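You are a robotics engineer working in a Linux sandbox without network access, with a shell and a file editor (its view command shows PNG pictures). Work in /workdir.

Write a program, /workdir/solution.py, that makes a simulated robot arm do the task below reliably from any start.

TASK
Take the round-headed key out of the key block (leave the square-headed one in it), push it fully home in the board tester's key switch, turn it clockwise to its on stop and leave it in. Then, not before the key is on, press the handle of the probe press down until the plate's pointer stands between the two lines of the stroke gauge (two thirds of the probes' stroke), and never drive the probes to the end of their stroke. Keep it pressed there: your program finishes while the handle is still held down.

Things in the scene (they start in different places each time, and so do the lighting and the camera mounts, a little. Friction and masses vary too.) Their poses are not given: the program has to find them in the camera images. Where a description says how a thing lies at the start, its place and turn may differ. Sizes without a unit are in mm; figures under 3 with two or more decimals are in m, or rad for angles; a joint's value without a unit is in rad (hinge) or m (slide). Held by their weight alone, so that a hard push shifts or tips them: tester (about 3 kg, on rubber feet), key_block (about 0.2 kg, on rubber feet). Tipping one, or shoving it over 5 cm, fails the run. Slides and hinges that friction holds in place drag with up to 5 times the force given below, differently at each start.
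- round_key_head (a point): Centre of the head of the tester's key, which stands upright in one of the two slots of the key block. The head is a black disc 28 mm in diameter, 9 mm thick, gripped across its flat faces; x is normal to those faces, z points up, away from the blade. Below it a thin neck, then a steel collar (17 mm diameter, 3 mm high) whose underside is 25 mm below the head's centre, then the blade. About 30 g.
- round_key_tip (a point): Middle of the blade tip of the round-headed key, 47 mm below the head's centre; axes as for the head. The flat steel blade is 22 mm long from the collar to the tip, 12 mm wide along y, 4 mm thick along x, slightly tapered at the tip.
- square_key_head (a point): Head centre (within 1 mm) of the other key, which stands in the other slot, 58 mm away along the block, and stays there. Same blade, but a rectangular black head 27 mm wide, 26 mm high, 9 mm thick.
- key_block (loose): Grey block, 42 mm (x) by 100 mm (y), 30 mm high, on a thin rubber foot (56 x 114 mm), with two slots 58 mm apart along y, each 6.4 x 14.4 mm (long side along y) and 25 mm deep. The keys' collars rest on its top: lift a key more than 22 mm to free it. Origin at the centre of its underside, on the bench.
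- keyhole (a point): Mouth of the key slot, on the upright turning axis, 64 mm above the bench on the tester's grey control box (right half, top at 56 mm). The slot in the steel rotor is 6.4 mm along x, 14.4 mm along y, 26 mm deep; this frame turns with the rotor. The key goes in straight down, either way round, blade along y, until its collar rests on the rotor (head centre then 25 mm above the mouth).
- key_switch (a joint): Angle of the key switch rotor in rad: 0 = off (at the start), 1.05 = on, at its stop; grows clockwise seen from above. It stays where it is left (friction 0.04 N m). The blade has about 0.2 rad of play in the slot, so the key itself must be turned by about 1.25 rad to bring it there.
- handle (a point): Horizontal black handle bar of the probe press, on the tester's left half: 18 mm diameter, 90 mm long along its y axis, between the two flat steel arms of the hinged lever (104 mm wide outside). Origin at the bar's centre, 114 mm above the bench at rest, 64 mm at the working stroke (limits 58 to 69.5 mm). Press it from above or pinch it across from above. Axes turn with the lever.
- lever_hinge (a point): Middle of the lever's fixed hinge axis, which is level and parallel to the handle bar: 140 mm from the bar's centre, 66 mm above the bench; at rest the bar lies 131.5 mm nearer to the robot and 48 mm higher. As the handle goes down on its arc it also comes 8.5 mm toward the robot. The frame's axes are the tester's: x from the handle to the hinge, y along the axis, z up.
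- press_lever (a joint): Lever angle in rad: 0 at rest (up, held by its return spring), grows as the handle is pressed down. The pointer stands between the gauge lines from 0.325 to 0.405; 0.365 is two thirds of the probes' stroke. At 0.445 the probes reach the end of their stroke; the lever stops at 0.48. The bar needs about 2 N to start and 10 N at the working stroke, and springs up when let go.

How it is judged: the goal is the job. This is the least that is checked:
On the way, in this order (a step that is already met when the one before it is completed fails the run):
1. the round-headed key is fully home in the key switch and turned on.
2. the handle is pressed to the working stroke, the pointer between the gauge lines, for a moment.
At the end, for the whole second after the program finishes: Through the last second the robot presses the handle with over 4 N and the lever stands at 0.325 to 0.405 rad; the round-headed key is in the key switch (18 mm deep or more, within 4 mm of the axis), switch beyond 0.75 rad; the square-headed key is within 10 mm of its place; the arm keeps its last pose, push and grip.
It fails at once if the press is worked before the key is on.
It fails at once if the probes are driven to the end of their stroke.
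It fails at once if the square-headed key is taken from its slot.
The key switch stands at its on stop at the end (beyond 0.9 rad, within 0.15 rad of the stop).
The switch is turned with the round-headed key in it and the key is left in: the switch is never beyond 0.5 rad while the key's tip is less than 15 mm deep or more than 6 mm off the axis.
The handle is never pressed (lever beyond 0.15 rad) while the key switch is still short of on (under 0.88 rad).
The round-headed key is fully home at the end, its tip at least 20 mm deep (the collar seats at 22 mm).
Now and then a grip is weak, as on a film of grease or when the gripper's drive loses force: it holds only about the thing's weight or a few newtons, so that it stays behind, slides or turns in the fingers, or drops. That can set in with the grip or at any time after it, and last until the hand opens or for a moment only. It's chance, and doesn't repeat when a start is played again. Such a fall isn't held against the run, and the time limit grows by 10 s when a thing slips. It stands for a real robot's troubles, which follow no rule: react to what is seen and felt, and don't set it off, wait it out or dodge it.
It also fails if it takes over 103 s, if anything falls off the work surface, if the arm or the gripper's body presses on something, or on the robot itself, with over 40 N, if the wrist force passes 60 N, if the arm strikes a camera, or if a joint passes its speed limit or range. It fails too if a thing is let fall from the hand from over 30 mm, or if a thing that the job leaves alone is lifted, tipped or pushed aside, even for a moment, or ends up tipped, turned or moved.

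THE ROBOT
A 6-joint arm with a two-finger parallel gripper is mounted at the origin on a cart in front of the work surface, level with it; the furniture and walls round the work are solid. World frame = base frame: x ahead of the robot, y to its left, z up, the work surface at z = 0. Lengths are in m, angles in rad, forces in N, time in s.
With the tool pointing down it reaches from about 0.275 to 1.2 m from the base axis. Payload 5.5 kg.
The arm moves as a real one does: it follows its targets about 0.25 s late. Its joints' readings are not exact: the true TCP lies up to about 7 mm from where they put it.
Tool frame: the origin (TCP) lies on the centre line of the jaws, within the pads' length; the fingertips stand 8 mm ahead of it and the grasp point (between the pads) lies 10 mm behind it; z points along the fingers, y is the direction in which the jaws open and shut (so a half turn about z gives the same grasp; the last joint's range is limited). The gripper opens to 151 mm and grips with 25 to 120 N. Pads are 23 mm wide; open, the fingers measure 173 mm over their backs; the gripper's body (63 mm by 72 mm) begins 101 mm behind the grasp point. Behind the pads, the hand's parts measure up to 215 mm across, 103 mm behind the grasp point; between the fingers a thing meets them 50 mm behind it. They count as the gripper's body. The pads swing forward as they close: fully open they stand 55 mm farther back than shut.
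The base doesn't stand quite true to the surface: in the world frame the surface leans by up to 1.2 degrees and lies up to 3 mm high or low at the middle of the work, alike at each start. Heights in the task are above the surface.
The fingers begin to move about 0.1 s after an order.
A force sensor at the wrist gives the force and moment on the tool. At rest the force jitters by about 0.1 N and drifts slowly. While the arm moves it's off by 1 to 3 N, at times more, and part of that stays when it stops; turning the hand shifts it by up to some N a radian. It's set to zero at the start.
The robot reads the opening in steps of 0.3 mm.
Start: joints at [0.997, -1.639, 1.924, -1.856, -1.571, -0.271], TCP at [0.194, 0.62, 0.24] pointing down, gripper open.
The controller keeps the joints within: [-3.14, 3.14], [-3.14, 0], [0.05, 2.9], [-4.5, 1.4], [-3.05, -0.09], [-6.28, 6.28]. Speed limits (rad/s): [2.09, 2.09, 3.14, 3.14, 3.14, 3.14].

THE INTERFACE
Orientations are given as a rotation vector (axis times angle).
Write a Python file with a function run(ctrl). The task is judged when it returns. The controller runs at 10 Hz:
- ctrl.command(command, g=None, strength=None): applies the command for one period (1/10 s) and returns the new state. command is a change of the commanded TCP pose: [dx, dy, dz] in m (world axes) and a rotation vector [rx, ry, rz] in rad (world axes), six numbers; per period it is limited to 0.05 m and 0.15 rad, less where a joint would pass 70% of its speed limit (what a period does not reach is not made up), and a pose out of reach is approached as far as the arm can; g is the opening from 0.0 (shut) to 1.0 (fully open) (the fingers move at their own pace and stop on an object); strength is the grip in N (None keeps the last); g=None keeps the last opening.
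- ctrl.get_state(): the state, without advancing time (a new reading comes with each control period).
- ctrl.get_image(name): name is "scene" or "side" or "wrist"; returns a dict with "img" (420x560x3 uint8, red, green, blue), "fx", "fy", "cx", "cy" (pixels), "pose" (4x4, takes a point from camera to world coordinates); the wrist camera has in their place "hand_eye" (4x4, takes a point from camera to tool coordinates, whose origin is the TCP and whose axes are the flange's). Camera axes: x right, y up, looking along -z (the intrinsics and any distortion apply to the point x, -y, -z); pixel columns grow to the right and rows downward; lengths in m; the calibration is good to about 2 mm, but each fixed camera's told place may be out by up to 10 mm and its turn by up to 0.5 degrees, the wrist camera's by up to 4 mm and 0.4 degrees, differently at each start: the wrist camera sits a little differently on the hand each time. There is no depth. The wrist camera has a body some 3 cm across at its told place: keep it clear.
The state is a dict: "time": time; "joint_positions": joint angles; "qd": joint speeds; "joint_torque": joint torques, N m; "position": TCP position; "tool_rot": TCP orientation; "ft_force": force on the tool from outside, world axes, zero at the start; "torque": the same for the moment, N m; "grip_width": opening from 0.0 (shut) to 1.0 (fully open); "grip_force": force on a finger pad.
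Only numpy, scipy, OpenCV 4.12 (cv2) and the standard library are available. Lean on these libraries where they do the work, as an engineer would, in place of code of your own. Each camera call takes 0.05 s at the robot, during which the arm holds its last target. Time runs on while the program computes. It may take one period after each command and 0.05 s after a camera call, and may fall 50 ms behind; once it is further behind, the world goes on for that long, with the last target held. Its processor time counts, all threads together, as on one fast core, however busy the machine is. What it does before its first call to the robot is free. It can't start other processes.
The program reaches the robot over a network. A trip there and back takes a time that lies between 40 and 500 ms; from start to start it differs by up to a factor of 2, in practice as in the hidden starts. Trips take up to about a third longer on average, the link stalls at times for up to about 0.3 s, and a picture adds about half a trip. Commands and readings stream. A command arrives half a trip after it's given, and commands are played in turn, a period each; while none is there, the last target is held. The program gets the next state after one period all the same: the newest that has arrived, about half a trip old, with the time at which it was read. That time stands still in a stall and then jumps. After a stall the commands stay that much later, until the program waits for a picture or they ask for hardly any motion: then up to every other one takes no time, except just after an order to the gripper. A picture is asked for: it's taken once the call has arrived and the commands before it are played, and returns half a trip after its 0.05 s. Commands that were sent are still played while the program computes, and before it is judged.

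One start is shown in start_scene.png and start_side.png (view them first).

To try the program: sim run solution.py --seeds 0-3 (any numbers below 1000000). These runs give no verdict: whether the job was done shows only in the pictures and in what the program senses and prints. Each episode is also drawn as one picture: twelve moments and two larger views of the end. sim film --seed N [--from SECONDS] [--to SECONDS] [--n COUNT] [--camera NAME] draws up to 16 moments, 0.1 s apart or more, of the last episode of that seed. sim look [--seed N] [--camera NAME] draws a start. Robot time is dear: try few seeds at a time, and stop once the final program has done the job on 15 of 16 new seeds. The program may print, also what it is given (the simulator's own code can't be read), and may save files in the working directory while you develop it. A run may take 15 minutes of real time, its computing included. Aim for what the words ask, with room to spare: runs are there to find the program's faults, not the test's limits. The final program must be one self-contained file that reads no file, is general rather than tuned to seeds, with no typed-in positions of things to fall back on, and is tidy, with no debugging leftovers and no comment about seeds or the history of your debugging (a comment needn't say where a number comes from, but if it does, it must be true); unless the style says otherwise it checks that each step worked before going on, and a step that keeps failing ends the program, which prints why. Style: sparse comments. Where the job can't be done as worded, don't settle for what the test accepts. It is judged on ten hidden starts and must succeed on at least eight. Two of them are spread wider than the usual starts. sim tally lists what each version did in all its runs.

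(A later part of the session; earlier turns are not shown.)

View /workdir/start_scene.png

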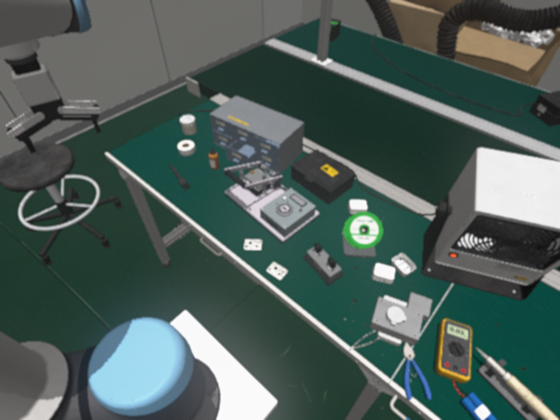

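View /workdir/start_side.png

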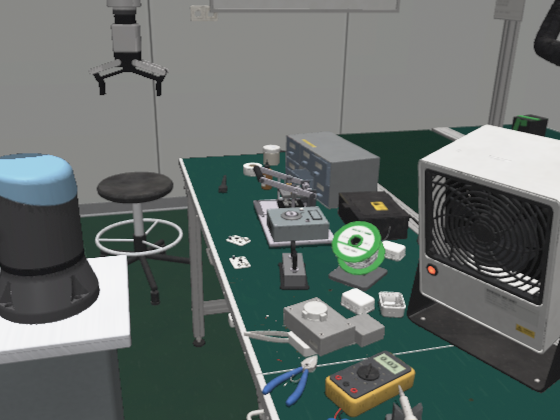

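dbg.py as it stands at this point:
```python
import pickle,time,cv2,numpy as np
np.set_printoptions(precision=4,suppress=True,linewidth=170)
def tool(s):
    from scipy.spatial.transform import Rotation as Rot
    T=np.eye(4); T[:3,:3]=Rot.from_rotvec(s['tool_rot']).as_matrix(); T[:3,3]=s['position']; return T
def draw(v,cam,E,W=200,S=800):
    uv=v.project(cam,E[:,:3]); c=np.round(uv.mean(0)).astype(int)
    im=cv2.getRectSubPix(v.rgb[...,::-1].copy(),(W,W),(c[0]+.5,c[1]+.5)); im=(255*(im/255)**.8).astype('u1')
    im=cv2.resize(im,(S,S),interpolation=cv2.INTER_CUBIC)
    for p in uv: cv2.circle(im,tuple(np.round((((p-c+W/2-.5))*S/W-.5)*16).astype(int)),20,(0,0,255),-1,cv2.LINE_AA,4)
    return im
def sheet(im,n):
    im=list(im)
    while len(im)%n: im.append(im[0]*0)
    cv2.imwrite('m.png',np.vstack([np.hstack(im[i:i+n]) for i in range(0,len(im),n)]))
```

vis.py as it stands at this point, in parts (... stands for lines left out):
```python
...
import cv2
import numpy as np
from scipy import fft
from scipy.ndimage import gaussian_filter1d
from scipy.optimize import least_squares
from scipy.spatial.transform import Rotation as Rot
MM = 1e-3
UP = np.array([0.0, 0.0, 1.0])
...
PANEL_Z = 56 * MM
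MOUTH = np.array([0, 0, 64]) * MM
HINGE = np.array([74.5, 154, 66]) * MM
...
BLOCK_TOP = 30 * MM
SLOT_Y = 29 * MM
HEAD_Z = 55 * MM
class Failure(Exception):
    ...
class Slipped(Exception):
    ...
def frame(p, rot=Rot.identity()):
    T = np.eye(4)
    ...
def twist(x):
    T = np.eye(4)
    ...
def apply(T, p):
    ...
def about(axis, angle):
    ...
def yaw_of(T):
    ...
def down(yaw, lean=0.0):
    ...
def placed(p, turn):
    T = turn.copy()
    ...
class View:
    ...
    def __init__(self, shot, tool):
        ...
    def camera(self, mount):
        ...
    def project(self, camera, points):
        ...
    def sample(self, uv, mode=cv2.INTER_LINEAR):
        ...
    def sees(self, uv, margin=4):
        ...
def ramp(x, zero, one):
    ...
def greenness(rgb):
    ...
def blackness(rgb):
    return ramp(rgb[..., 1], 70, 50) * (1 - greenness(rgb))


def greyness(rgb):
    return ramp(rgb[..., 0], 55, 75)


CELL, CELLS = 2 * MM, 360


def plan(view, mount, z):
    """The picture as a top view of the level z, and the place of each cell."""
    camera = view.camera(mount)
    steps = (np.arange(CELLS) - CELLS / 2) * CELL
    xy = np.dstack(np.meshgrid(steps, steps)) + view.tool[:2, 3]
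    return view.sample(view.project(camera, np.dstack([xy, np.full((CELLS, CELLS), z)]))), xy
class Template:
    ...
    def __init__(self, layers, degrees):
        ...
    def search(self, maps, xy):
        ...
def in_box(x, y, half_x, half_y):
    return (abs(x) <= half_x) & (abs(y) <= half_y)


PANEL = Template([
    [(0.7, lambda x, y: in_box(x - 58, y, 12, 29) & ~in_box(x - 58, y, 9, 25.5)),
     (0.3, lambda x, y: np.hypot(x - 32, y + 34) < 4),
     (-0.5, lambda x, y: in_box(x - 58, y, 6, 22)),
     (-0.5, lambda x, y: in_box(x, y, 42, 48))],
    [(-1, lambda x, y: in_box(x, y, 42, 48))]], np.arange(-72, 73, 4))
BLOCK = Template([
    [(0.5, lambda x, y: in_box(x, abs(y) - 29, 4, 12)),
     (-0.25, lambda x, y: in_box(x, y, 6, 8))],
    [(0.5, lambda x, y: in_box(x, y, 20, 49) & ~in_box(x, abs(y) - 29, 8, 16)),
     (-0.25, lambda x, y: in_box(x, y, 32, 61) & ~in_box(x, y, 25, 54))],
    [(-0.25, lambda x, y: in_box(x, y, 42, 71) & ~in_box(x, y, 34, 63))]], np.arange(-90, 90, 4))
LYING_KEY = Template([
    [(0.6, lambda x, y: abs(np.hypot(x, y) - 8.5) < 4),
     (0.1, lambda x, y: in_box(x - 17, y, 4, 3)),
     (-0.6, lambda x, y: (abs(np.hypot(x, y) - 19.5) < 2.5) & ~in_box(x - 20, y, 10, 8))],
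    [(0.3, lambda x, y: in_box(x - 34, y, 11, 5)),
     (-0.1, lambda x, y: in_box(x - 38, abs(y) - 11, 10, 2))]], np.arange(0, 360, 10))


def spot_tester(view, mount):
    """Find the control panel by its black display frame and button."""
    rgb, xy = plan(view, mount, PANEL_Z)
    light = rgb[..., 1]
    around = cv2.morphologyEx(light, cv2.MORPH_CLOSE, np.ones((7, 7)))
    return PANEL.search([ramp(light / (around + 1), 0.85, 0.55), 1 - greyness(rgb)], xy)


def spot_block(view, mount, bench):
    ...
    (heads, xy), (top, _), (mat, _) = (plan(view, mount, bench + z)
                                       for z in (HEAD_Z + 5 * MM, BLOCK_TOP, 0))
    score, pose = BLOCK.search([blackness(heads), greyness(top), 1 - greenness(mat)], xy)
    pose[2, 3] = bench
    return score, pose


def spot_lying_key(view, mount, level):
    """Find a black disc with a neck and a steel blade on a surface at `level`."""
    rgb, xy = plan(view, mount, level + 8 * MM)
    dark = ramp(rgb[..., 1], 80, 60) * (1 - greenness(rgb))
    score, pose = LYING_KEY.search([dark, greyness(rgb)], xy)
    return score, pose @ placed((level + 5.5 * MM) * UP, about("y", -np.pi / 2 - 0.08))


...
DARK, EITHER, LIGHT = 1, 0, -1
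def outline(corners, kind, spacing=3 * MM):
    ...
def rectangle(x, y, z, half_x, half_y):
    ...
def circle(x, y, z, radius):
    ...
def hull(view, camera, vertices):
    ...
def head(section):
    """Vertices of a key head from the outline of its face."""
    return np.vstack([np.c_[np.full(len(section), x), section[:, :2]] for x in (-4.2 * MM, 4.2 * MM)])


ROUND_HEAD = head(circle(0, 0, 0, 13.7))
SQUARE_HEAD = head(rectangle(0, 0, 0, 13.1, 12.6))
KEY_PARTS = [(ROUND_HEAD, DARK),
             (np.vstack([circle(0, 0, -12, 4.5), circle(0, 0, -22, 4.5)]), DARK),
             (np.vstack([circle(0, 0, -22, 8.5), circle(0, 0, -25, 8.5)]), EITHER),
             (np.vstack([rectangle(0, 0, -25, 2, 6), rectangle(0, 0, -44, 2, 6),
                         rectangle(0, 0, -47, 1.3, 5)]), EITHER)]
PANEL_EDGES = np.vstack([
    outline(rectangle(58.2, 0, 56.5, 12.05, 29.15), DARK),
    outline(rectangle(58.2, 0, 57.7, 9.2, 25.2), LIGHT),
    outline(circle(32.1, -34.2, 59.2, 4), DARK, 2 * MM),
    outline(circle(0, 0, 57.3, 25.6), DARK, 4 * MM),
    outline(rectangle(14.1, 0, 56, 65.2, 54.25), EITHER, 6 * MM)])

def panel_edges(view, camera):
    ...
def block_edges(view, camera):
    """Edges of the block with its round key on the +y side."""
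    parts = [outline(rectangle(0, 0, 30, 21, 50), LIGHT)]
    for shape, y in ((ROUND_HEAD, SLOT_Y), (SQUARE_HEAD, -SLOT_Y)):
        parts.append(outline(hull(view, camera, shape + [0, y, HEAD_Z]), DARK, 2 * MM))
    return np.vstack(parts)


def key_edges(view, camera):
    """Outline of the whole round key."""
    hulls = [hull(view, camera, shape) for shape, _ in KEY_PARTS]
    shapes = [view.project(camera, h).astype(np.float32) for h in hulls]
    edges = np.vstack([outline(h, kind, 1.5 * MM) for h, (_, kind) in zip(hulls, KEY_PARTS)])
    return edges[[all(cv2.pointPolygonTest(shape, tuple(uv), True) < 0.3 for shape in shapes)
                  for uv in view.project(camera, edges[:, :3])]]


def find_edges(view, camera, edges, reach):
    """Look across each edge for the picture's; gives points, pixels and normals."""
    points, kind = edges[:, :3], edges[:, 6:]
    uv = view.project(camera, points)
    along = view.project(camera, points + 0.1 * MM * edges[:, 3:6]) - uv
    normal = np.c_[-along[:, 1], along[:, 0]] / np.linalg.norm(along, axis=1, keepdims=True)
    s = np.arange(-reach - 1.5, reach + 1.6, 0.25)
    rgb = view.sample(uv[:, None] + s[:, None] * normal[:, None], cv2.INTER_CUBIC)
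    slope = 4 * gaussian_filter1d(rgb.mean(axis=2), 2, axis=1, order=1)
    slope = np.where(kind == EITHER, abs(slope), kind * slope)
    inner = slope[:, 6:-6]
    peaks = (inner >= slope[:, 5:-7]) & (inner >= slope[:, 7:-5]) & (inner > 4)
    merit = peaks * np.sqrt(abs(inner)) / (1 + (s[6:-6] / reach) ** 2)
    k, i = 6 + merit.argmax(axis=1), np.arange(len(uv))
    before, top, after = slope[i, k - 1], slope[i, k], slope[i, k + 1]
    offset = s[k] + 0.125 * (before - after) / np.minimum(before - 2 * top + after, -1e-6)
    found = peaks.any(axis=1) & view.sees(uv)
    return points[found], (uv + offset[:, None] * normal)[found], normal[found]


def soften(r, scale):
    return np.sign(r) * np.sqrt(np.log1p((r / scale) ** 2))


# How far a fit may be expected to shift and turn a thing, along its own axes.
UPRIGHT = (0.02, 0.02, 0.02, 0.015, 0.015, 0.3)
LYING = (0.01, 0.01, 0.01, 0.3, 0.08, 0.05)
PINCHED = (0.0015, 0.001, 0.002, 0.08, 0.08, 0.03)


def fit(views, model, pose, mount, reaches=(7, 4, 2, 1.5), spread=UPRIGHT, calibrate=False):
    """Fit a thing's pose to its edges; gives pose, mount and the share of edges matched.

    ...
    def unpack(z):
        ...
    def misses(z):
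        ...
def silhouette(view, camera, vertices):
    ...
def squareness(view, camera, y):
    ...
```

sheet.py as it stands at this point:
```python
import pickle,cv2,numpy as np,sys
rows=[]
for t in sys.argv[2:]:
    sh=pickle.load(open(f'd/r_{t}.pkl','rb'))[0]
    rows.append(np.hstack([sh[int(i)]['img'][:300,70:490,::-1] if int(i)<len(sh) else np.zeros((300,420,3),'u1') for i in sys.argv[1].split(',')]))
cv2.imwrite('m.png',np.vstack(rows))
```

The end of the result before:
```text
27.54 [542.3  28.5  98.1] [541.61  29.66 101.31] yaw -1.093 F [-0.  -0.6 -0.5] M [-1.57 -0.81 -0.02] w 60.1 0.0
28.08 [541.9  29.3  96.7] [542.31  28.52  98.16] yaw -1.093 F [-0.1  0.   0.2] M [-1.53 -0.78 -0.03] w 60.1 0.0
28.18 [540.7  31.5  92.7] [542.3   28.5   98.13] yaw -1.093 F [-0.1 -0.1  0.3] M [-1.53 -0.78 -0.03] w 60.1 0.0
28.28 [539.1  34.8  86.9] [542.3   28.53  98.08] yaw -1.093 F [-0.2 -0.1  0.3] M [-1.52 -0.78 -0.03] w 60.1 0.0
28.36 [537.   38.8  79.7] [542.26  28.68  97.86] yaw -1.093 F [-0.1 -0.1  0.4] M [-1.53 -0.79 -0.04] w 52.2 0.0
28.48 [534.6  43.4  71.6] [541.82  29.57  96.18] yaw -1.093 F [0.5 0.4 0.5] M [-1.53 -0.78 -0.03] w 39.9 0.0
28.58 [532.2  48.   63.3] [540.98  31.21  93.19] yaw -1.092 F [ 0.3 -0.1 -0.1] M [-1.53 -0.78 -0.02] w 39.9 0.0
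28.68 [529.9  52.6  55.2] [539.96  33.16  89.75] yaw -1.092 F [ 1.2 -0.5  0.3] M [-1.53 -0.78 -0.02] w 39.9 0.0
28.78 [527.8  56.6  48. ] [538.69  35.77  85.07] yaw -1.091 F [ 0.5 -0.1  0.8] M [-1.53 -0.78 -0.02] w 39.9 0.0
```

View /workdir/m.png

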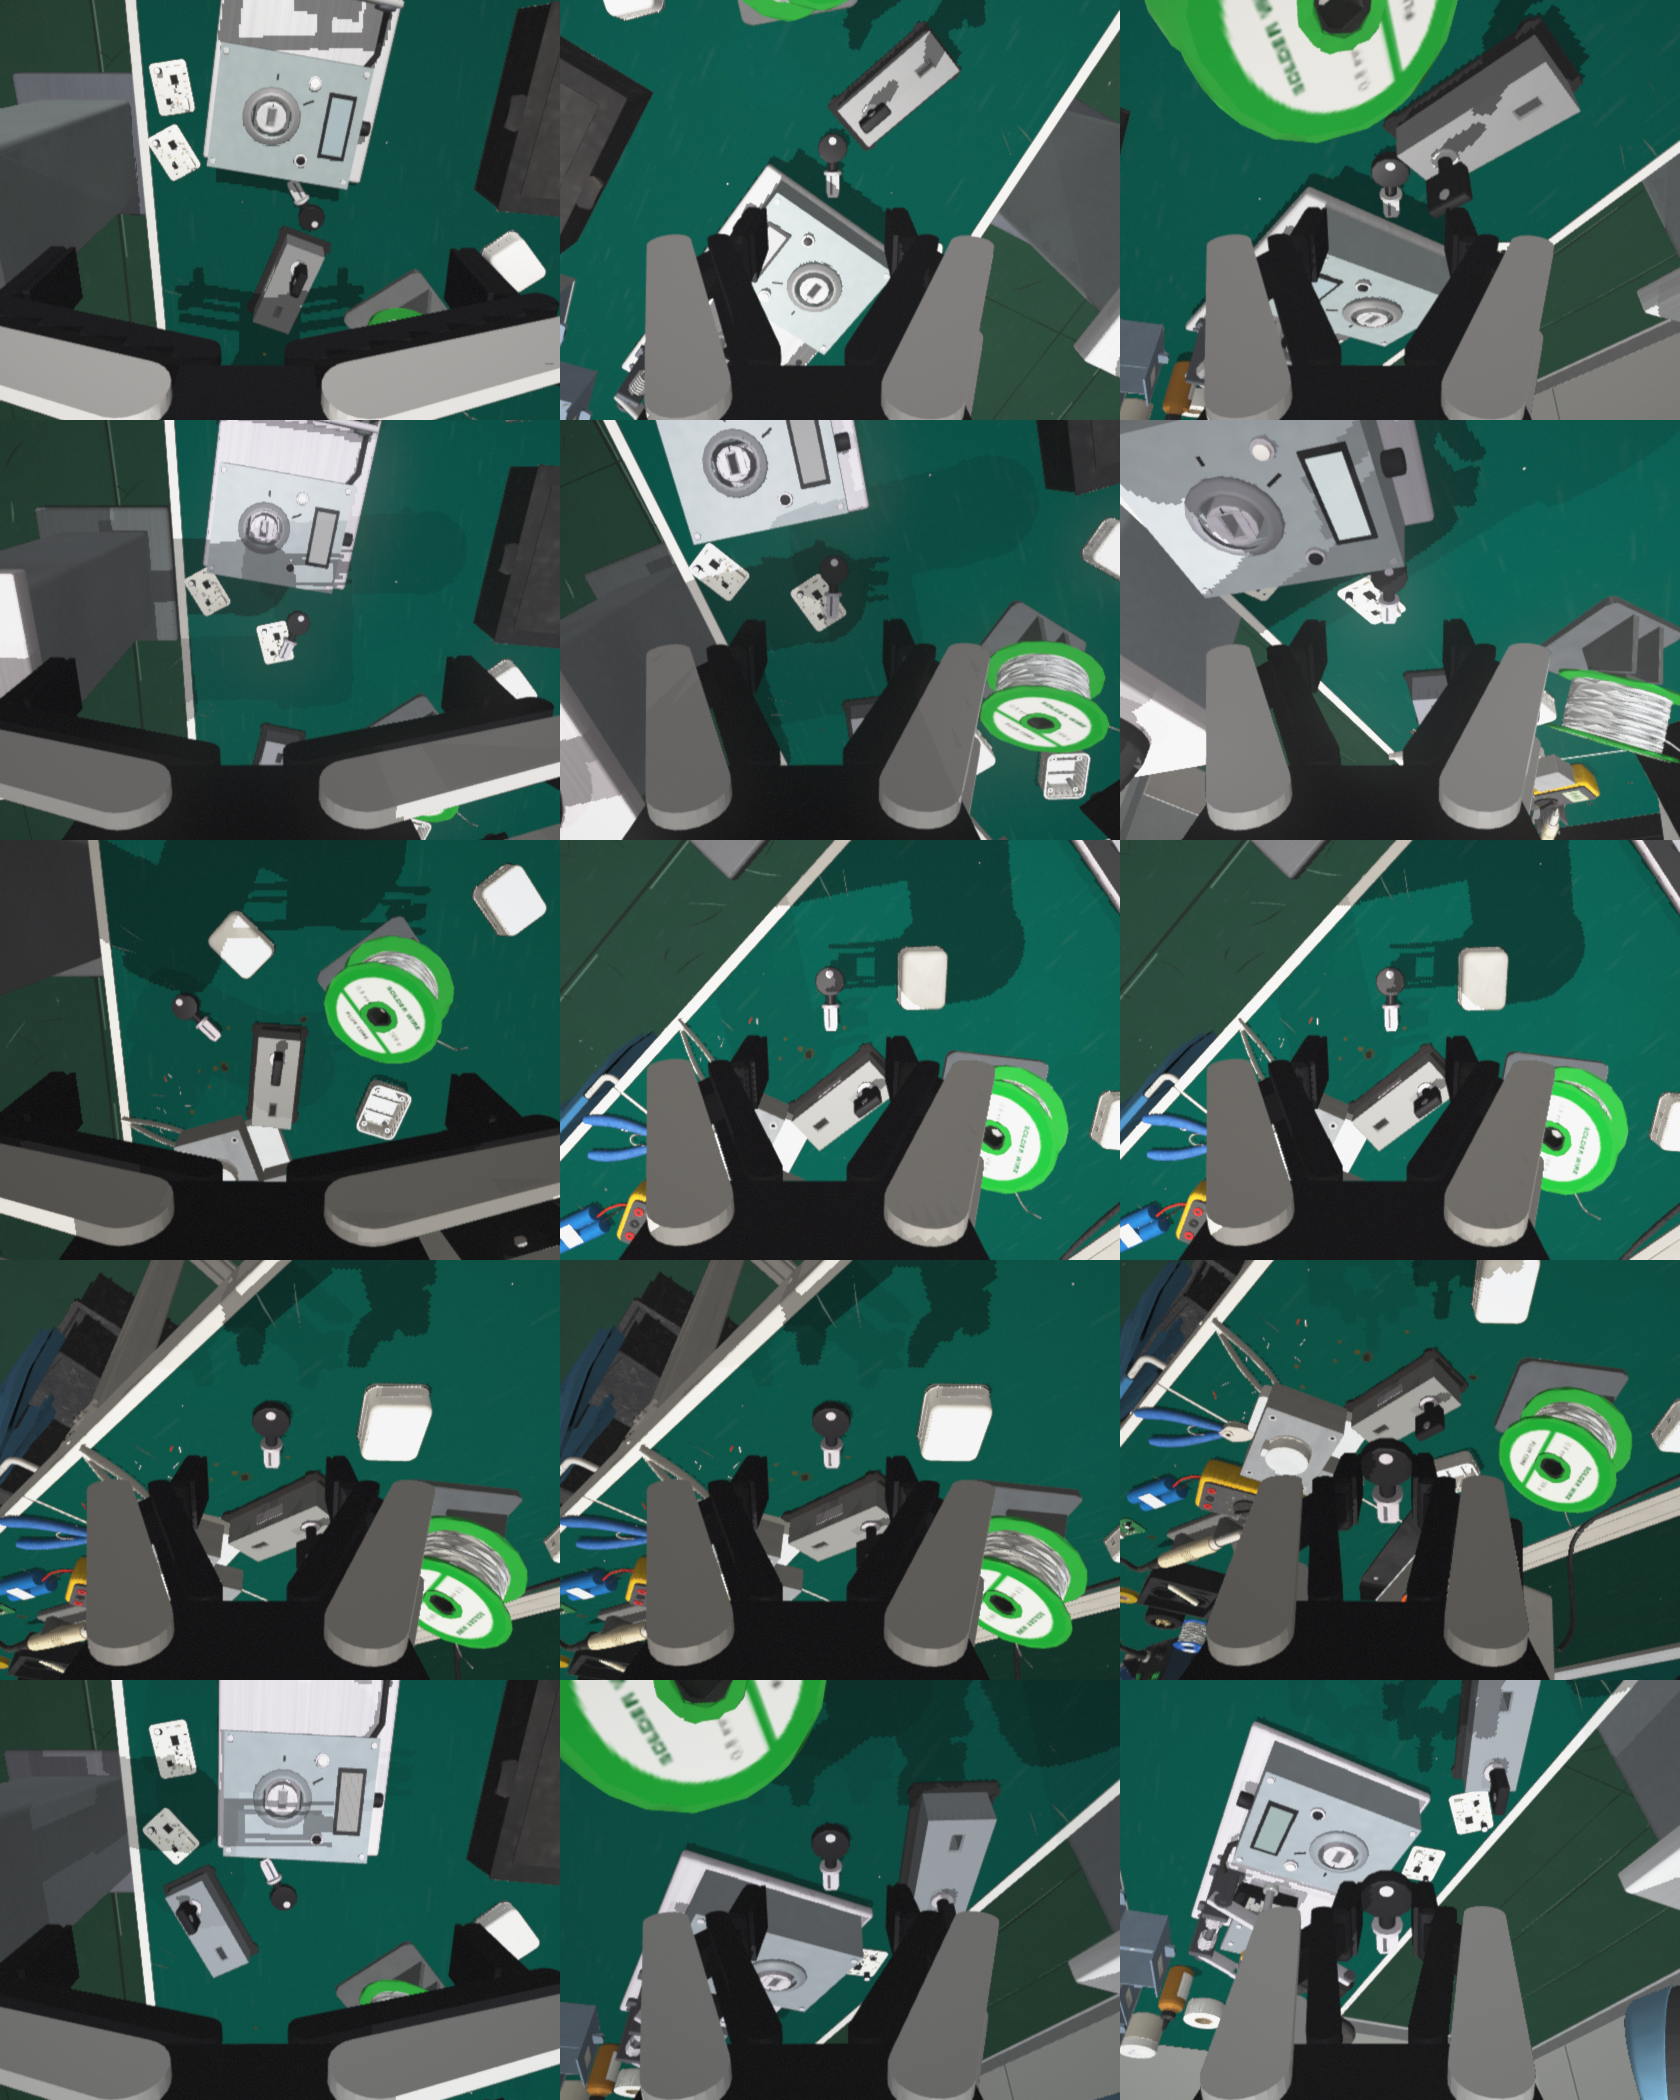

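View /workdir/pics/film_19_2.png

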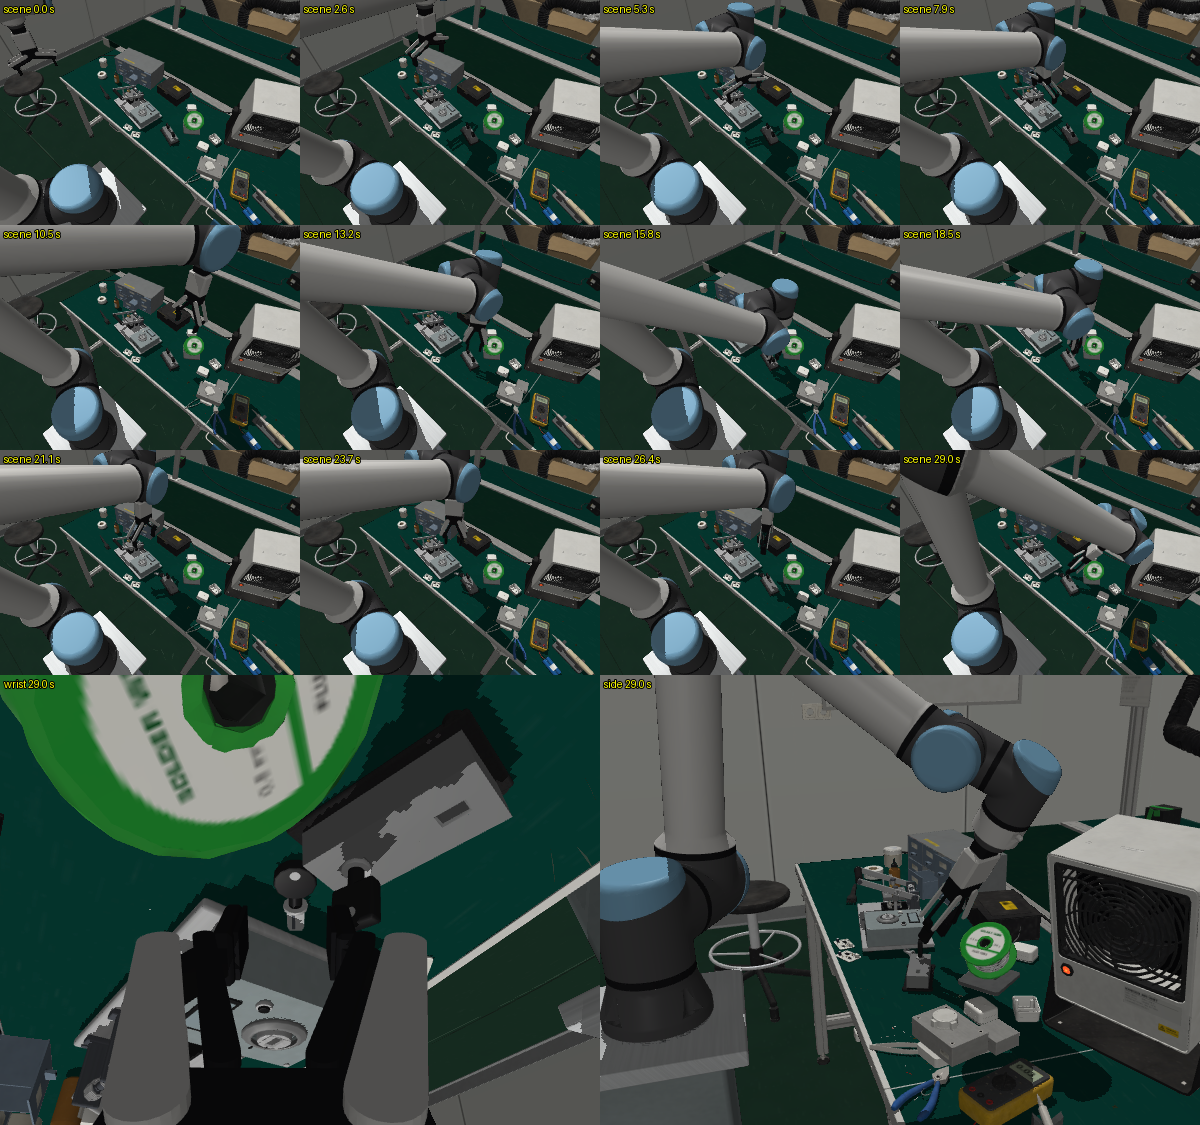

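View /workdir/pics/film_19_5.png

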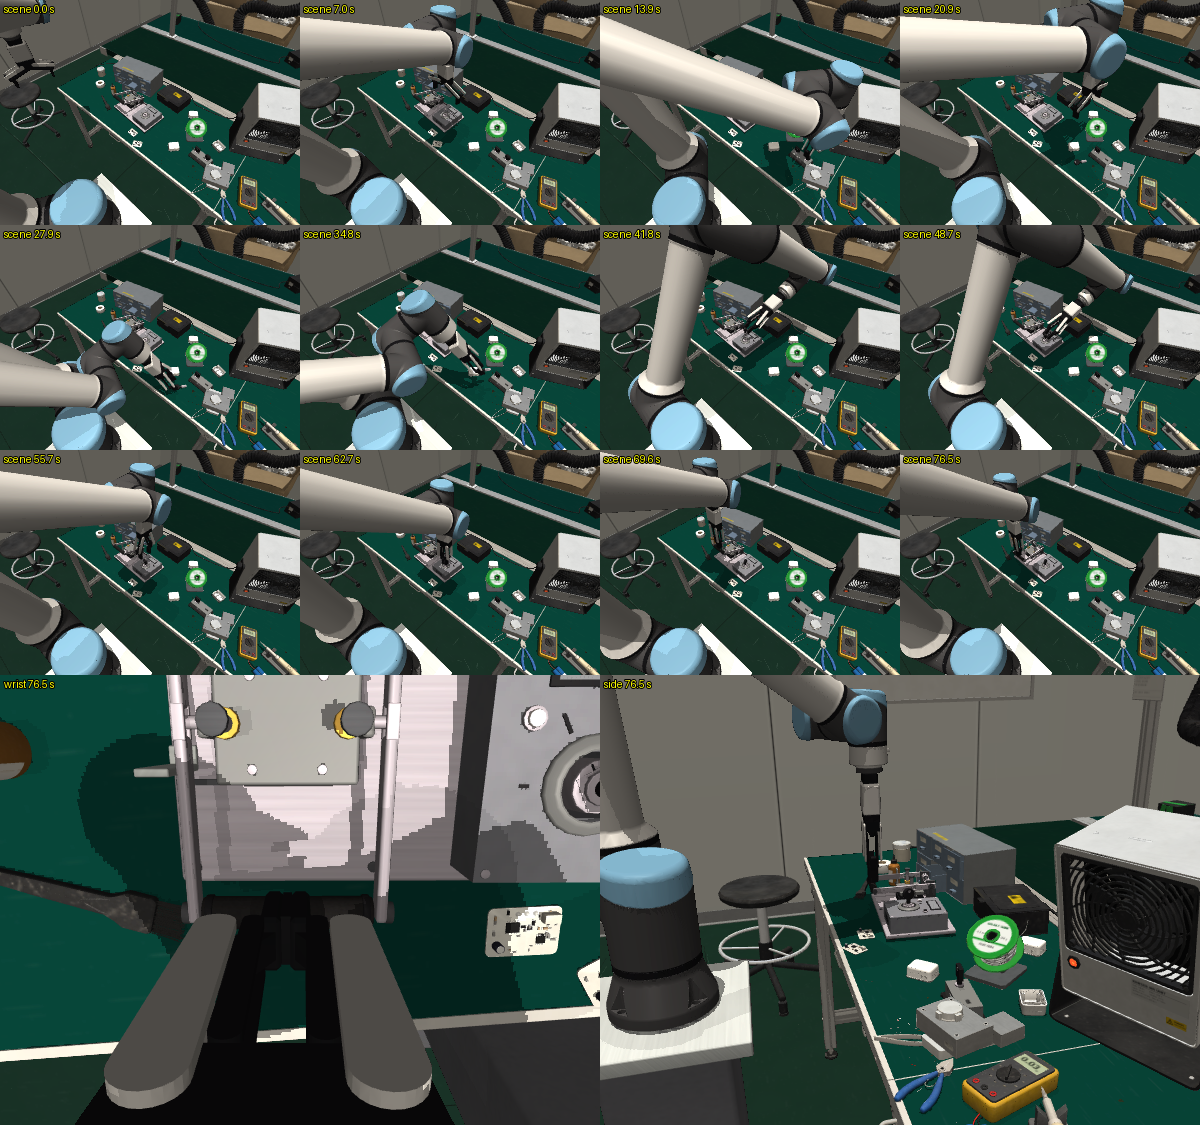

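```bash
cd /workdir; python3 - <<'E'
s=open('vis.py').read()
a=s.index('LYING_KEY = '); b=s.index('def spot_tester')
s=s[:a]+'''LYING_KEY = Template([
    [(0.7, lambda x, y: (np.hypot(x, y) < 12.5) & (np.hypot(x + 5, y) > 4.5)),
     (0.1, lambda x, y: in_box(x - 17, y, 4, 3)),
     (-0.2, lambda x, y: np.hypot(x + 5, y) < 2.3),
     (-0.8, lambda x, y: (abs(np.hypot(x, y) - 19.5) < 2.5) & ~in_box(x - 20, y, 10, 8))],
    [(0.2, lambda x, y: in_box(x - 34, y, 11, 5)),
     (-0.1, lambda x, y: in_box(x - 38, abs(y) - 11, 10, 2))]], np.arange(0, 360, 10))


'''+s[b:]
s=s.replace('''    dark = ramp(rgb[..., 1], 80, 60) * (1 - greenness(rgb))
    score, pose = LYING_KEY.search([dark, greyness(rgb)], xy)
''','''    dark = ramp(rgb[..., 1], 80, 60) * ramp(rgb[..., 0] / (rgb[..., 1] + 1), 0.6, 0.8)
    rows = view.project(view.camera(mount), np.dstack([xy, np.full(dark.shape, level)]))[..., 1]
    dark[rows > FINGER_ROW] = 1
    score, pose = LYING_KEY.search([dark, greyness(rgb)], xy)
''').replace("about(\"y\", -np.pi / 2 - 0.08)","about(\"y\", -np.pi / 2 - 0.11)")
s=s.replace("CELL, CELLS = 2 * MM, 360\n","CELL, CELLS = 2 * MM, 360\nFINGER_ROW = 245  # the open fingers show below this row of the picture\n")
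open('vis.py','w').write(s)
E
cat > t2.py <<'E'
exec(open('vis.py').read()+open('arm.py').read()+open('job.py').read()); from dbg import *
ims=[]
for t,m,z0,idx in (('4b36',[-0.0007,0.0013,0.0004,0.0046,0.001,0.0002],.005,None),('fe94',[0.0001,-0.0013,-0.0004,0.0031,-0.0009,-0.0003],.002,None),('9c47',[-0.0007,-0.0029,-0.0009,0.0008,0.0011,0.0005],.0047,None),('6026',[-0.0006,-0.0005,-0.0002,0.0034,0.0001,0.0001],.0085,None)):
    sh=pickle.load(open(f'd/r_{t}.pkl','rb'))[0]; m=np.array(m)
    print(t,[round(abs(c['s']['qd']).max(),3) for c in sh])
    V=[View(c,tool(c['s'])) for c in sh]
    for i,c in enumerate(sh):
        if i<6 or i>9 or c['s']['grip_width']<.9: continue
        F=[]
        for l in (0,.03,.056):
            s,p=spot_lying_key(V[i],m,z0+l); p2,_,q=fit([V[i]],key_edges,p,m,(4,2,1.5),LYING); print(i,l,round(s,2),p[:3,3],round(q,2),p2[:3,3],p2[:3,0]); F.append((s+q,p2))
        k=max(F,key=lambda f:f[0])[1]; far=V[i]
        if t!='fe94' or i==7: break
    j={'4b36':(7,8),'fe94':(8,9),'9c47':(8,10),'6026':(7,8)}[t]
    ims.append(draw(far,np.linalg.inv(k)@far.camera(m),key_edges(far,np.linalg.inv(k)@far.camera(m)),100,400))
    for vs in ([far,V[j[0]]],[V[j[0]],V[j[1]]]):
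        k,_,q=fit(vs,key_edges,k,m,(10,6,3,1.5),LYING); print(k[:3,3],k[:3,0],q); c=np.linalg.inv(k)@vs[-1].camera(m)
        ims.append(draw(vs[-1],c,key_edges(vs[-1],c),100,400))
sheet(ims,3)
E
python3 t2.py
```

View /workdir/m.png

```text
4b36 [np.float64(0.003), np.float64(0.005), np.float64(0.005), np.float64(0.006), np.float64(0.006), np.float64(0.006), np.float64(0.008), np.float64(0.003), np.float64(0.005)]
6 0 0.85 [0.5219 0.0724 0.0105] 0.8 [0.5205 0.0711 0.0082] [ 0.0295 -0.0777  0.9965]
6 0.03 0.76 [0.5179 0.0844 0.0405] 0.74 [0.5201 0.0729 0.013 ] [ 0.0398 -0.0658  0.997 ]
6 0.056 0.63 [0.5179 0.0924 0.0665] 0.67 [0.5197 0.0754 0.0212] [ 0.0319 -0.047   0.9984]
[0.5202 0.0712 0.0101] [-0.0272 -0.1384  0.99  ] 0.47794117647058826
[0.5195 0.0726 0.0082] [-0.0842 -0.1679  0.9822] 0.5948275862068966
fe94 [np.float64(0.003), np.float64(0.005), np.float64(0.005), np.float64(0.004), np.float64(0.004), np.float64(0.006), np.float64(0.006), np.float64(0.004), np.float64(0.003), np.float64(0.006), np.float64(0.007), np.float64(0.004), np.float64(0.004), np.float64(0.005), np.float64(0.016), np.float64(0.001), np.float64(0.004), np.float64(0.003), np.float64(0.006), np.float64(0.009), np.float64(0.005), np.float64(0.003), np.float64(0.005), np.float64(0.009)]
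6 0 0.73 [0.483  0.104  0.0075] 0.68 [0.4828 0.1048 0.0194] [0.0455 0.1548 0.9869]
6 0.03 0.73 [0.481  0.108  0.0375] 0.67 [0.4826 0.1057 0.0251] [0.0175 0.1191 0.9927]
6 0.056 0.72 [0.481  0.112  0.0635] 0.58 [0.4824 0.1063 0.0338] [0.0094 0.0173 0.9998]
7 0 0.77 [0.485  0.1055 0.0075] 0.48 [0.4831 0.1059 0.0111] [0.0369 0.0184 0.9991]
7 0.03 0.8 [0.483  0.1155 0.0375] 0.66 [0.4828 0.1084 0.019 ] [0.0104 0.0844 0.9964]
7 0.056 0.79 [0.481  0.1235 0.0635] 0.64 [0.4827 0.1125 0.0333] [0.0704 0.0827 0.9941]
[0.4845 0.1135 0.0337] [0.0516 0.0663 0.9965] 0.2826086956521739
[0.4863 0.113  0.0315] [0.0542 0.0031 0.9985] 0.21929824561403508
9c47 [np.float64(0.006), np.float64(0.005), np.float64(0.006), np.float64(0.007), np.float64(0.005), np.float64(0.009), np.float64(0.006), np.float64(0.015), np.float64(0.001), np.float64(0.011), np.float64(0.002), np.float64(0.008), np.float64(0.002), np.float64(0.004), np.float64(0.012), np.float64(0.001), np.float64(0.012), np.float64(0.001), np.float64(0.002)]
6 0 0.89 [ 0.4256 -0.0805  0.0102] 0.69 [ 0.426  -0.0808  0.0116] [-0.0123  0.0979  0.9951]
6 0.03 0.84 [ 0.4316 -0.0725  0.0402] 0.63 [ 0.4264 -0.0801  0.0143] [-0.0335  0.0685  0.9971]
6 0.056 0.81 [ 0.4376 -0.0665  0.0662] 0.61 [ 0.4264 -0.0801  0.0143] [-0.0234  0.0832  0.9963]
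[ 0.4237 -0.0812  0.0128] [0.0295 0.226  0.9737] 0.5714285714285714
[ 0.4263 -0.0829  0.0061] [0.0343 0.2319 0.9721] 0.8099173553719008
6026 [np.float64(0.003), np.float64(0.003), np.float64(0.005), np.float64(0.003), np.float64(0.002), np.float64(0.004), np.float64(0.007), np.float64(0.001), np.float64(0.003), np.float64(0.003), np.float64(0.004), np.float64(0.003), np.float64(0.005), np.float64(0.008), np.float64(0.001)]
6 0 0.9 [0.5014 0.0607 0.014 ] 0.76 [0.5011 0.0594 0.0078] [ 0.0611 -0.1043  0.9927]
6 0.03 0.85 [0.5014 0.0727 0.044 ] 0.68 [0.5011 0.062  0.0146] [ 0.0837 -0.1007  0.9914]
6 0.056 0.78 [0.5014 0.0807 0.07  ] 0.62 [0.5006 0.067  0.0273] [ 0.1581 -0.1179  0.9804]
[0.5025 0.0596 0.0166] [ 0.1652 -0.0989  0.9813] 0.7122302158273381
[0.5022 0.0589 0.0118] [ 0.1562 -0.0467  0.9866] 0.773109243697479
```

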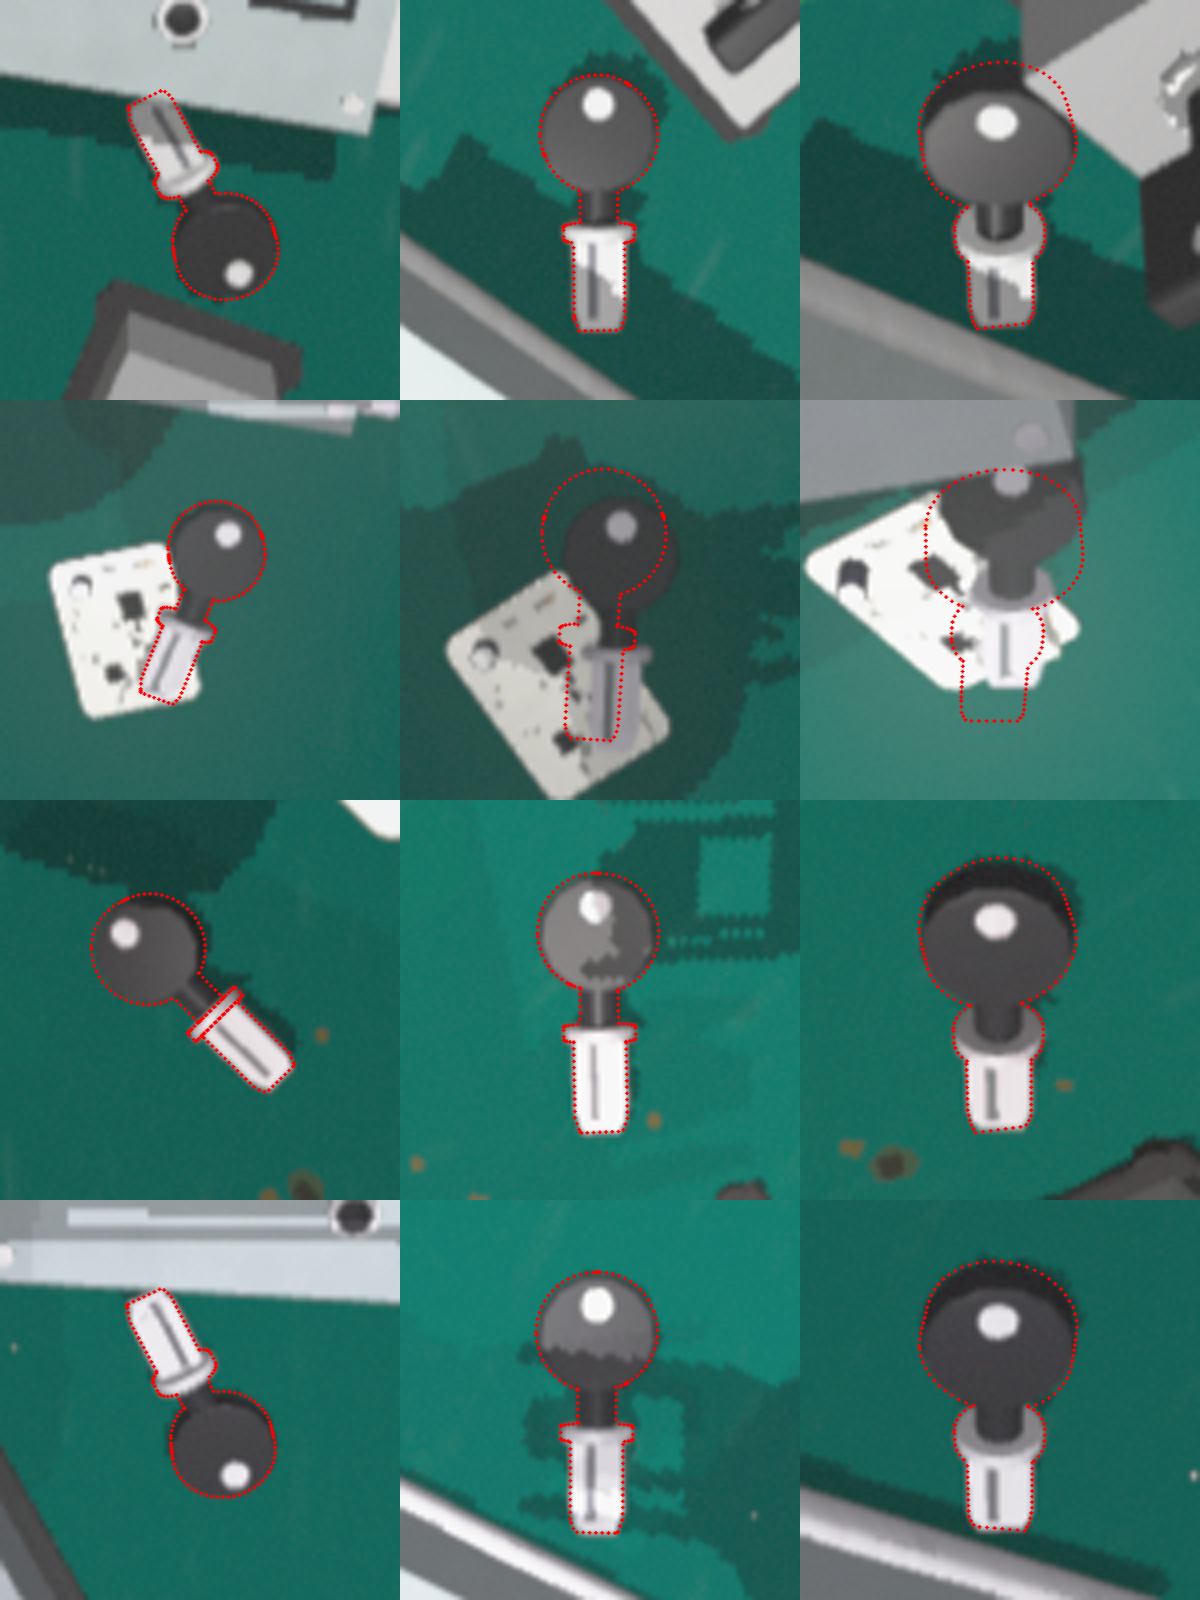

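```bash
cd /workdir; python3 - <<'E'
s=open('vis.py').read()
s=s.replace("np.hypot(x + 5, y) > 4.5","np.hypot(x + 7, y) > 5").replace("np.hypot(x + 5, y) < 2.3","np.hypot(x + 7, y) < 2.5")
s=s.replace("def spot_lying_key(view, mount, level):","def spot_lying_key(view, mount, level, black):")
s=s.replace("ramp(rgb[..., 1], 80, 60) * ramp(rgb[..., 0] /","ramp(rgb[..., 1], 1.15 * black, 0.85 * black) * ramp(rgb[..., 0] /")
a=s.index('KEY_PARTS = '); b=s.index('PANEL_EDGES =')
s=s[:a]+'''KEY_PARTS = [ROUND_HEAD,
             np.vstack([circle(0, 0, -12, 4.2), circle(0, 0, -22, 4.2)]),
             np.vstack([circle(0, 0, -22, 8.5), circle(0, 0, -25, 8.5)]),
             np.vstack([rectangle(0, 0, -25, 2, 6), rectangle(0, 0, -44, 2, 6),
                        rectangle(0, 0, -47, 1.3, 5)])]
KEY_DOT = circle(0, 7, 0, 3.5)[:, [2, 0, 1]]
'''+s[b:]
a=s.index('def key_edges'); b=s.index('def find_edges')
s=s[:a]+'''def key_edges(view, camera):
    """Outline of the whole round key, and the light dot on its near face."""
    hulls = [hull(view, camera, part) for part in KEY_PARTS]
    shapes = [view.project(camera, h).astype(np.float32) for h in hulls]
    edges = np.vstack([outline(h, EITHER, 1.5 * MM) for h in hulls])
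    outside = [all(cv2.pointPolygonTest(shape, tuple(uv), True) < 0.3 for shape in shapes)
               for uv in view.project(camera, edges[:, :3])]
    dot = hull(view, camera, KEY_DOT + [np.copysign(4.5 * MM, camera[0, 3]), 0, 0])
    return np.vstack([edges[outside], outline(dot, LIGHT, 1.5 * MM)])


'''+s[b:]
s=s.replace('''    slope = 4 * gaussian_filter1d(rgb.mean(axis=2), 2, axis=1, order=1)
    slope = np.where(kind == EITHER, abs(slope), kind * slope)
''','''    slope = 4 * gaussian_filter1d(rgb, 2, axis=1, order=1)
    # Shadows on the green mat hardly show in red.
    slope = np.where(kind == EITHER, abs(slope[..., 0]), kind * slope.mean(axis=2))
''')
s=s.replace("LYING = (0.01, 0.01, 0.01, 0.3, 0.08, 0.05)","LYING = (0.003, 0.01, 0.01, 0.3, 0.05, 0.04)")
open('vis.py','w').write(s)
s=open('t2.py').read()
s=s.replace("for l in (0,.03,.056):","for l,bl in ((0,70),(0,120)):").replace("z0+l)","z0+l,bl)").replace("print(t,[round(abs(c['s']['qd']).max(),3) for c in sh])","").replace("if t!='fe94' or i==7: break","break")
open('t2.py','w').write(s)
E
python3 t2.py
```

View /workdir/m.png

```text
6 0 0.87 [0.5219 0.0724 0.0105] 0.89 [0.5208 0.0709 0.0064] [ 0.0277 -0.0929  0.9953]
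6 0 0.87 [0.5199 0.0724 0.0105] 0.89 [0.5208 0.0709 0.0064] [ 0.028  -0.0932  0.9953]
[0.52   0.0716 0.0078] [ 0.0512 -0.126   0.9907] 0.9539473684210527
[0.5186 0.0743 0.006 ] [ 0.0378 -0.1267  0.9912] 0.8805970149253731
6 0 0.74 [0.483  0.102  0.0075] 0.85 [0.4836 0.1017 0.0044] [0.0284 0.159  0.9869]
6 0 0.94 [0.483  0.104  0.0075] 0.82 [0.4835 0.1018 0.0051] [0.0297 0.1529 0.9878]
[0.4835 0.1012 0.0028] [0.0468 0.1965 0.9794] 0.6737588652482269
[0.4819 0.0998 0.005 ] [0.0798 0.1609 0.9837] 0.42028985507246375
6 0 0.9 [ 0.4256 -0.0805  0.0102] 0.84 [ 0.4249 -0.0828  0.0045] [-0.1006  0.0446  0.9939]
6 0 0.98 [ 0.4256 -0.0805  0.0102] 0.84 [ 0.4249 -0.0828  0.0045] [-0.1006  0.0446  0.9939]
[ 0.4255 -0.0836  0.002 ] [-0.1483  0.1109  0.9827] 0.9807692307692307
[ 0.4286 -0.0855  0.0033] [-0.1169  0.0813  0.9898] 0.9130434782608695
6 0 0.93 [0.5014 0.0607 0.014 ] 0.89 [0.5013 0.0599 0.0101] [ 0.0357 -0.0927  0.9951]
6 0 0.95 [0.5014 0.0607 0.014 ] 0.89 [0.5013 0.0599 0.0101] [ 0.0357 -0.0927  0.9951]
[0.5016 0.0616 0.0102] [ 0.0502 -0.1165  0.9919] 0.948051948051948
[0.5007 0.0622 0.008 ] [ 0.0454 -0.1261  0.991 ] 0.9407407407407408
```

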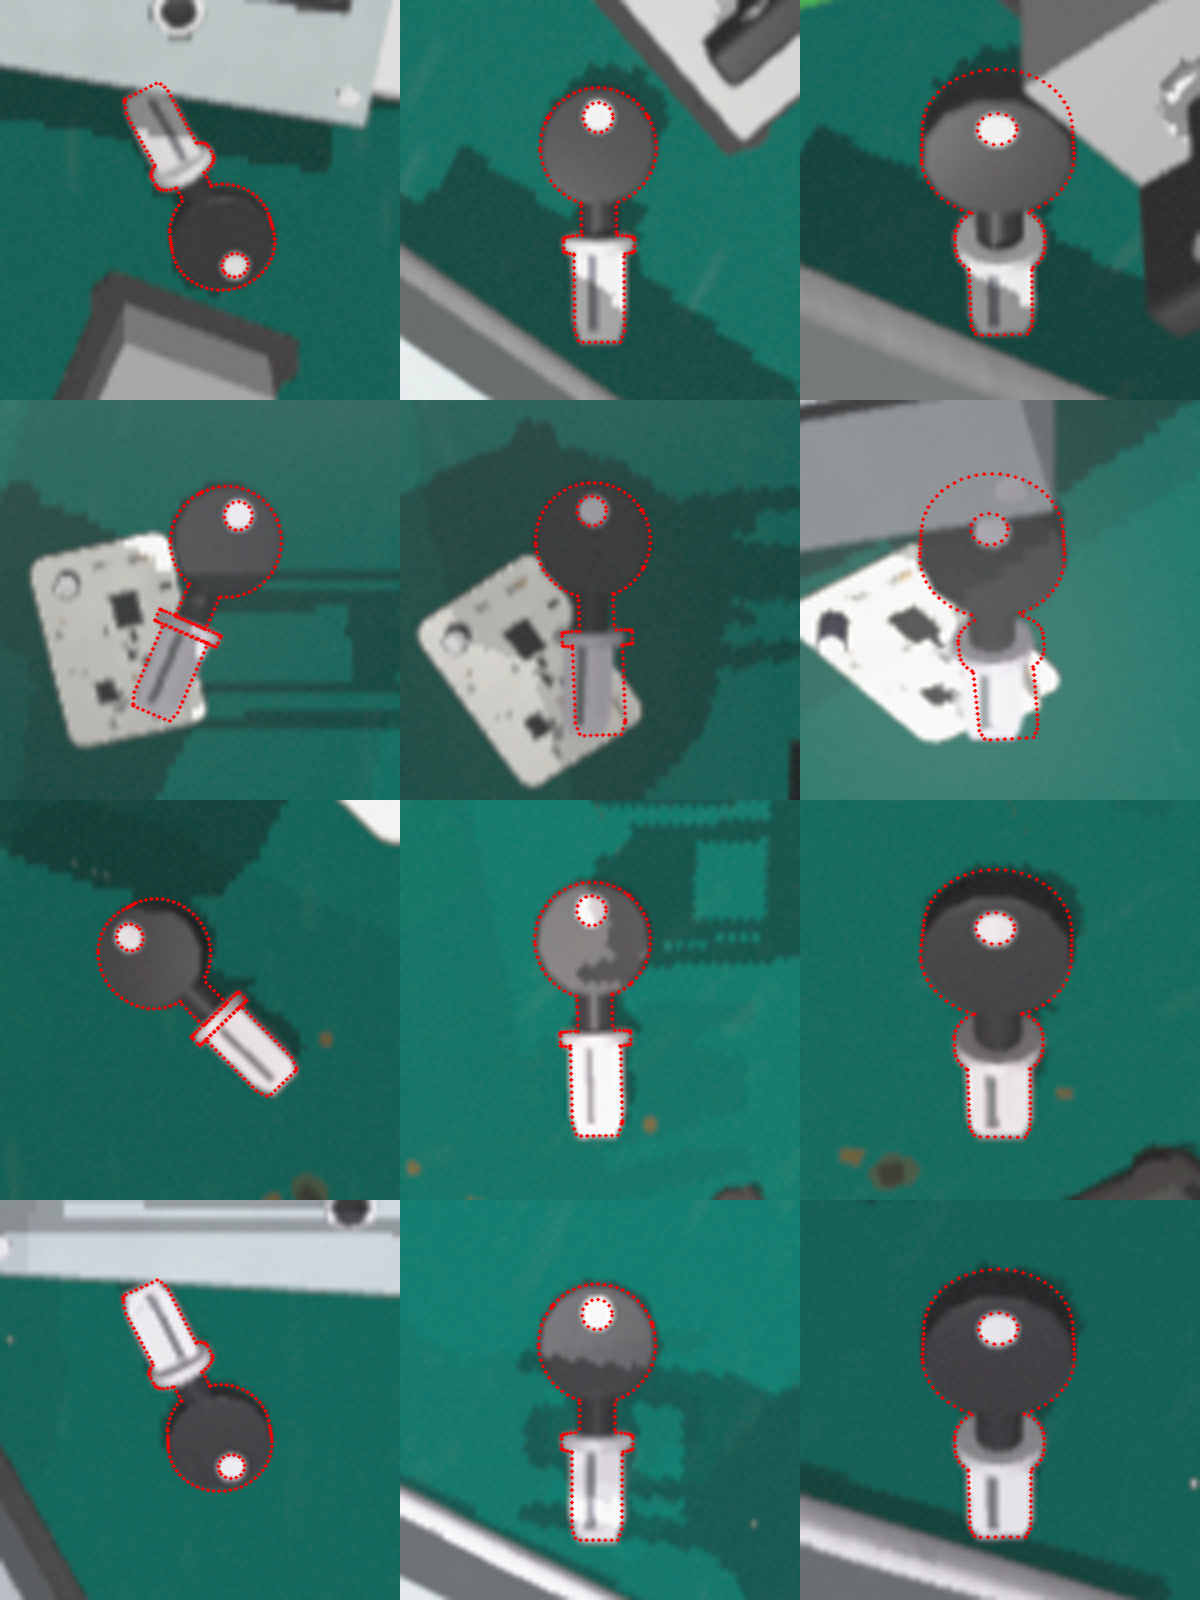

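```bash
cd /workdir; cat > t3.py <<'E'
exec(open('vis.py').read()+open('arm.py').read()+open('job.py').read()); from dbg import *
D=[]
for t,m,z0,j in (('4b36',[-0.0007,0.0013,0.0004,0.0046,0.001,0.0002],.0058,(6,7,8)),('9c47',[-0.0007,-0.0029,-0.0009,0.0008,0.0011,0.0005],.0008,(6,8,10)),('6026',[-0.0006,-0.0005,-0.0002,0.0034,0.0001,0.0001],.0085,(6,7,8))):
    sh=pickle.load(open(f'd/r_{t}.pkl','rb'))[0]; m=np.array(m); V=[View(sh[i],tool(sh[i]['s'])) for i in j]
    D.append((V,m,z0,spot_lying_key(V[0],m,z0,120)[1]))
for hr,tip,dz,bw in ((13.7,47,7,6),(13.7,46.5,7,6),(13.7,46.5,6.5,6),(14,47,7,6),(13.5,46.5,7,6),(13.7,46,7,6)):
    KEY_PARTS[0]=head(circle(0,0,0,hr)); KEY_PARTS[3]=np.vstack([rectangle(0,0,-25,2,bw),rectangle(0,0,3-tip,2,bw),rectangle(0,0,-tip,1.3,5)]); KEY_DOT=circle(0,dz,0,3.5)[:,[2,0,1]]
    o=[]
    for V,m,z0,k in D:
        for vs in (V[:1],V[:2],V[1:]):
            k,_,q=fit(vs,key_edges,k,m,(10,6,3,1.5) if len(vs)>1 else (4,2,1.5),LYING); o.append('%.1f/%.2f/%.2f'%((k[2,3]-z0)*1e3,k[2,2],q))
    print(hr,tip,dz,*o)
E
python3 t3.py
```

```text
13.7 47 7 0.9/-0.10/0.89 1.9/-0.13/0.97 0.3/-0.13/0.88 1.9/-0.10/0.82 1.1/-0.18/0.97 2.4/-0.14/0.91 1.6/-0.10/0.89 1.7/-0.13/0.95 -0.5/-0.13/0.94
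13.7 46.5 7 1.1/-0.09/0.90 2.7/-0.14/0.96 0.5/-0.14/0.86 1.3/-0.10/0.81 0.8/-0.18/0.95 2.4/-0.15/0.91 2.6/-0.09/0.90 1.9/-0.12/0.91 -0.3/-0.14/0.93
13.7 46.5 6.5 1.3/-0.09/0.89 2.6/-0.15/0.95 0.3/-0.14/0.87 1.3/-0.10/0.79 0.9/-0.19/0.94 2.0/-0.16/0.89 2.8/-0.09/0.89 2.2/-0.12/0.90 -0.6/-0.15/0.96
14 47 7 -3.3/-0.08/0.90 -1.4/-0.15/0.94 -2.3/-0.14/0.85 -0.9/-0.10/0.79 -0.8/-0.19/0.92 -0.4/-0.15/0.90 -0.9/-0.10/0.88 -1.0/-0.13/0.89 -3.8/-0.15/0.96
13.5 46.5 7 4.7/-0.10/0.88 5.8/-0.14/0.95 2.7/-0.13/0.83 2.6/-0.10/0.80 2.9/-0.17/0.95 4.6/-0.14/0.91 4.9/-0.10/0.86 4.1/-0.11/0.92 2.1/-0.13/0.96
13.7 46 7 1.6/-0.09/0.88 2.7/-0.15/0.91 0.5/-0.14/0.87 0.8/-0.10/0.80 0.7/-0.18/0.95 2.3/-0.15/0.92 3.6/-0.09/0.90 2.3/-0.12/0.91 -0.1/-0.14/0.93
```

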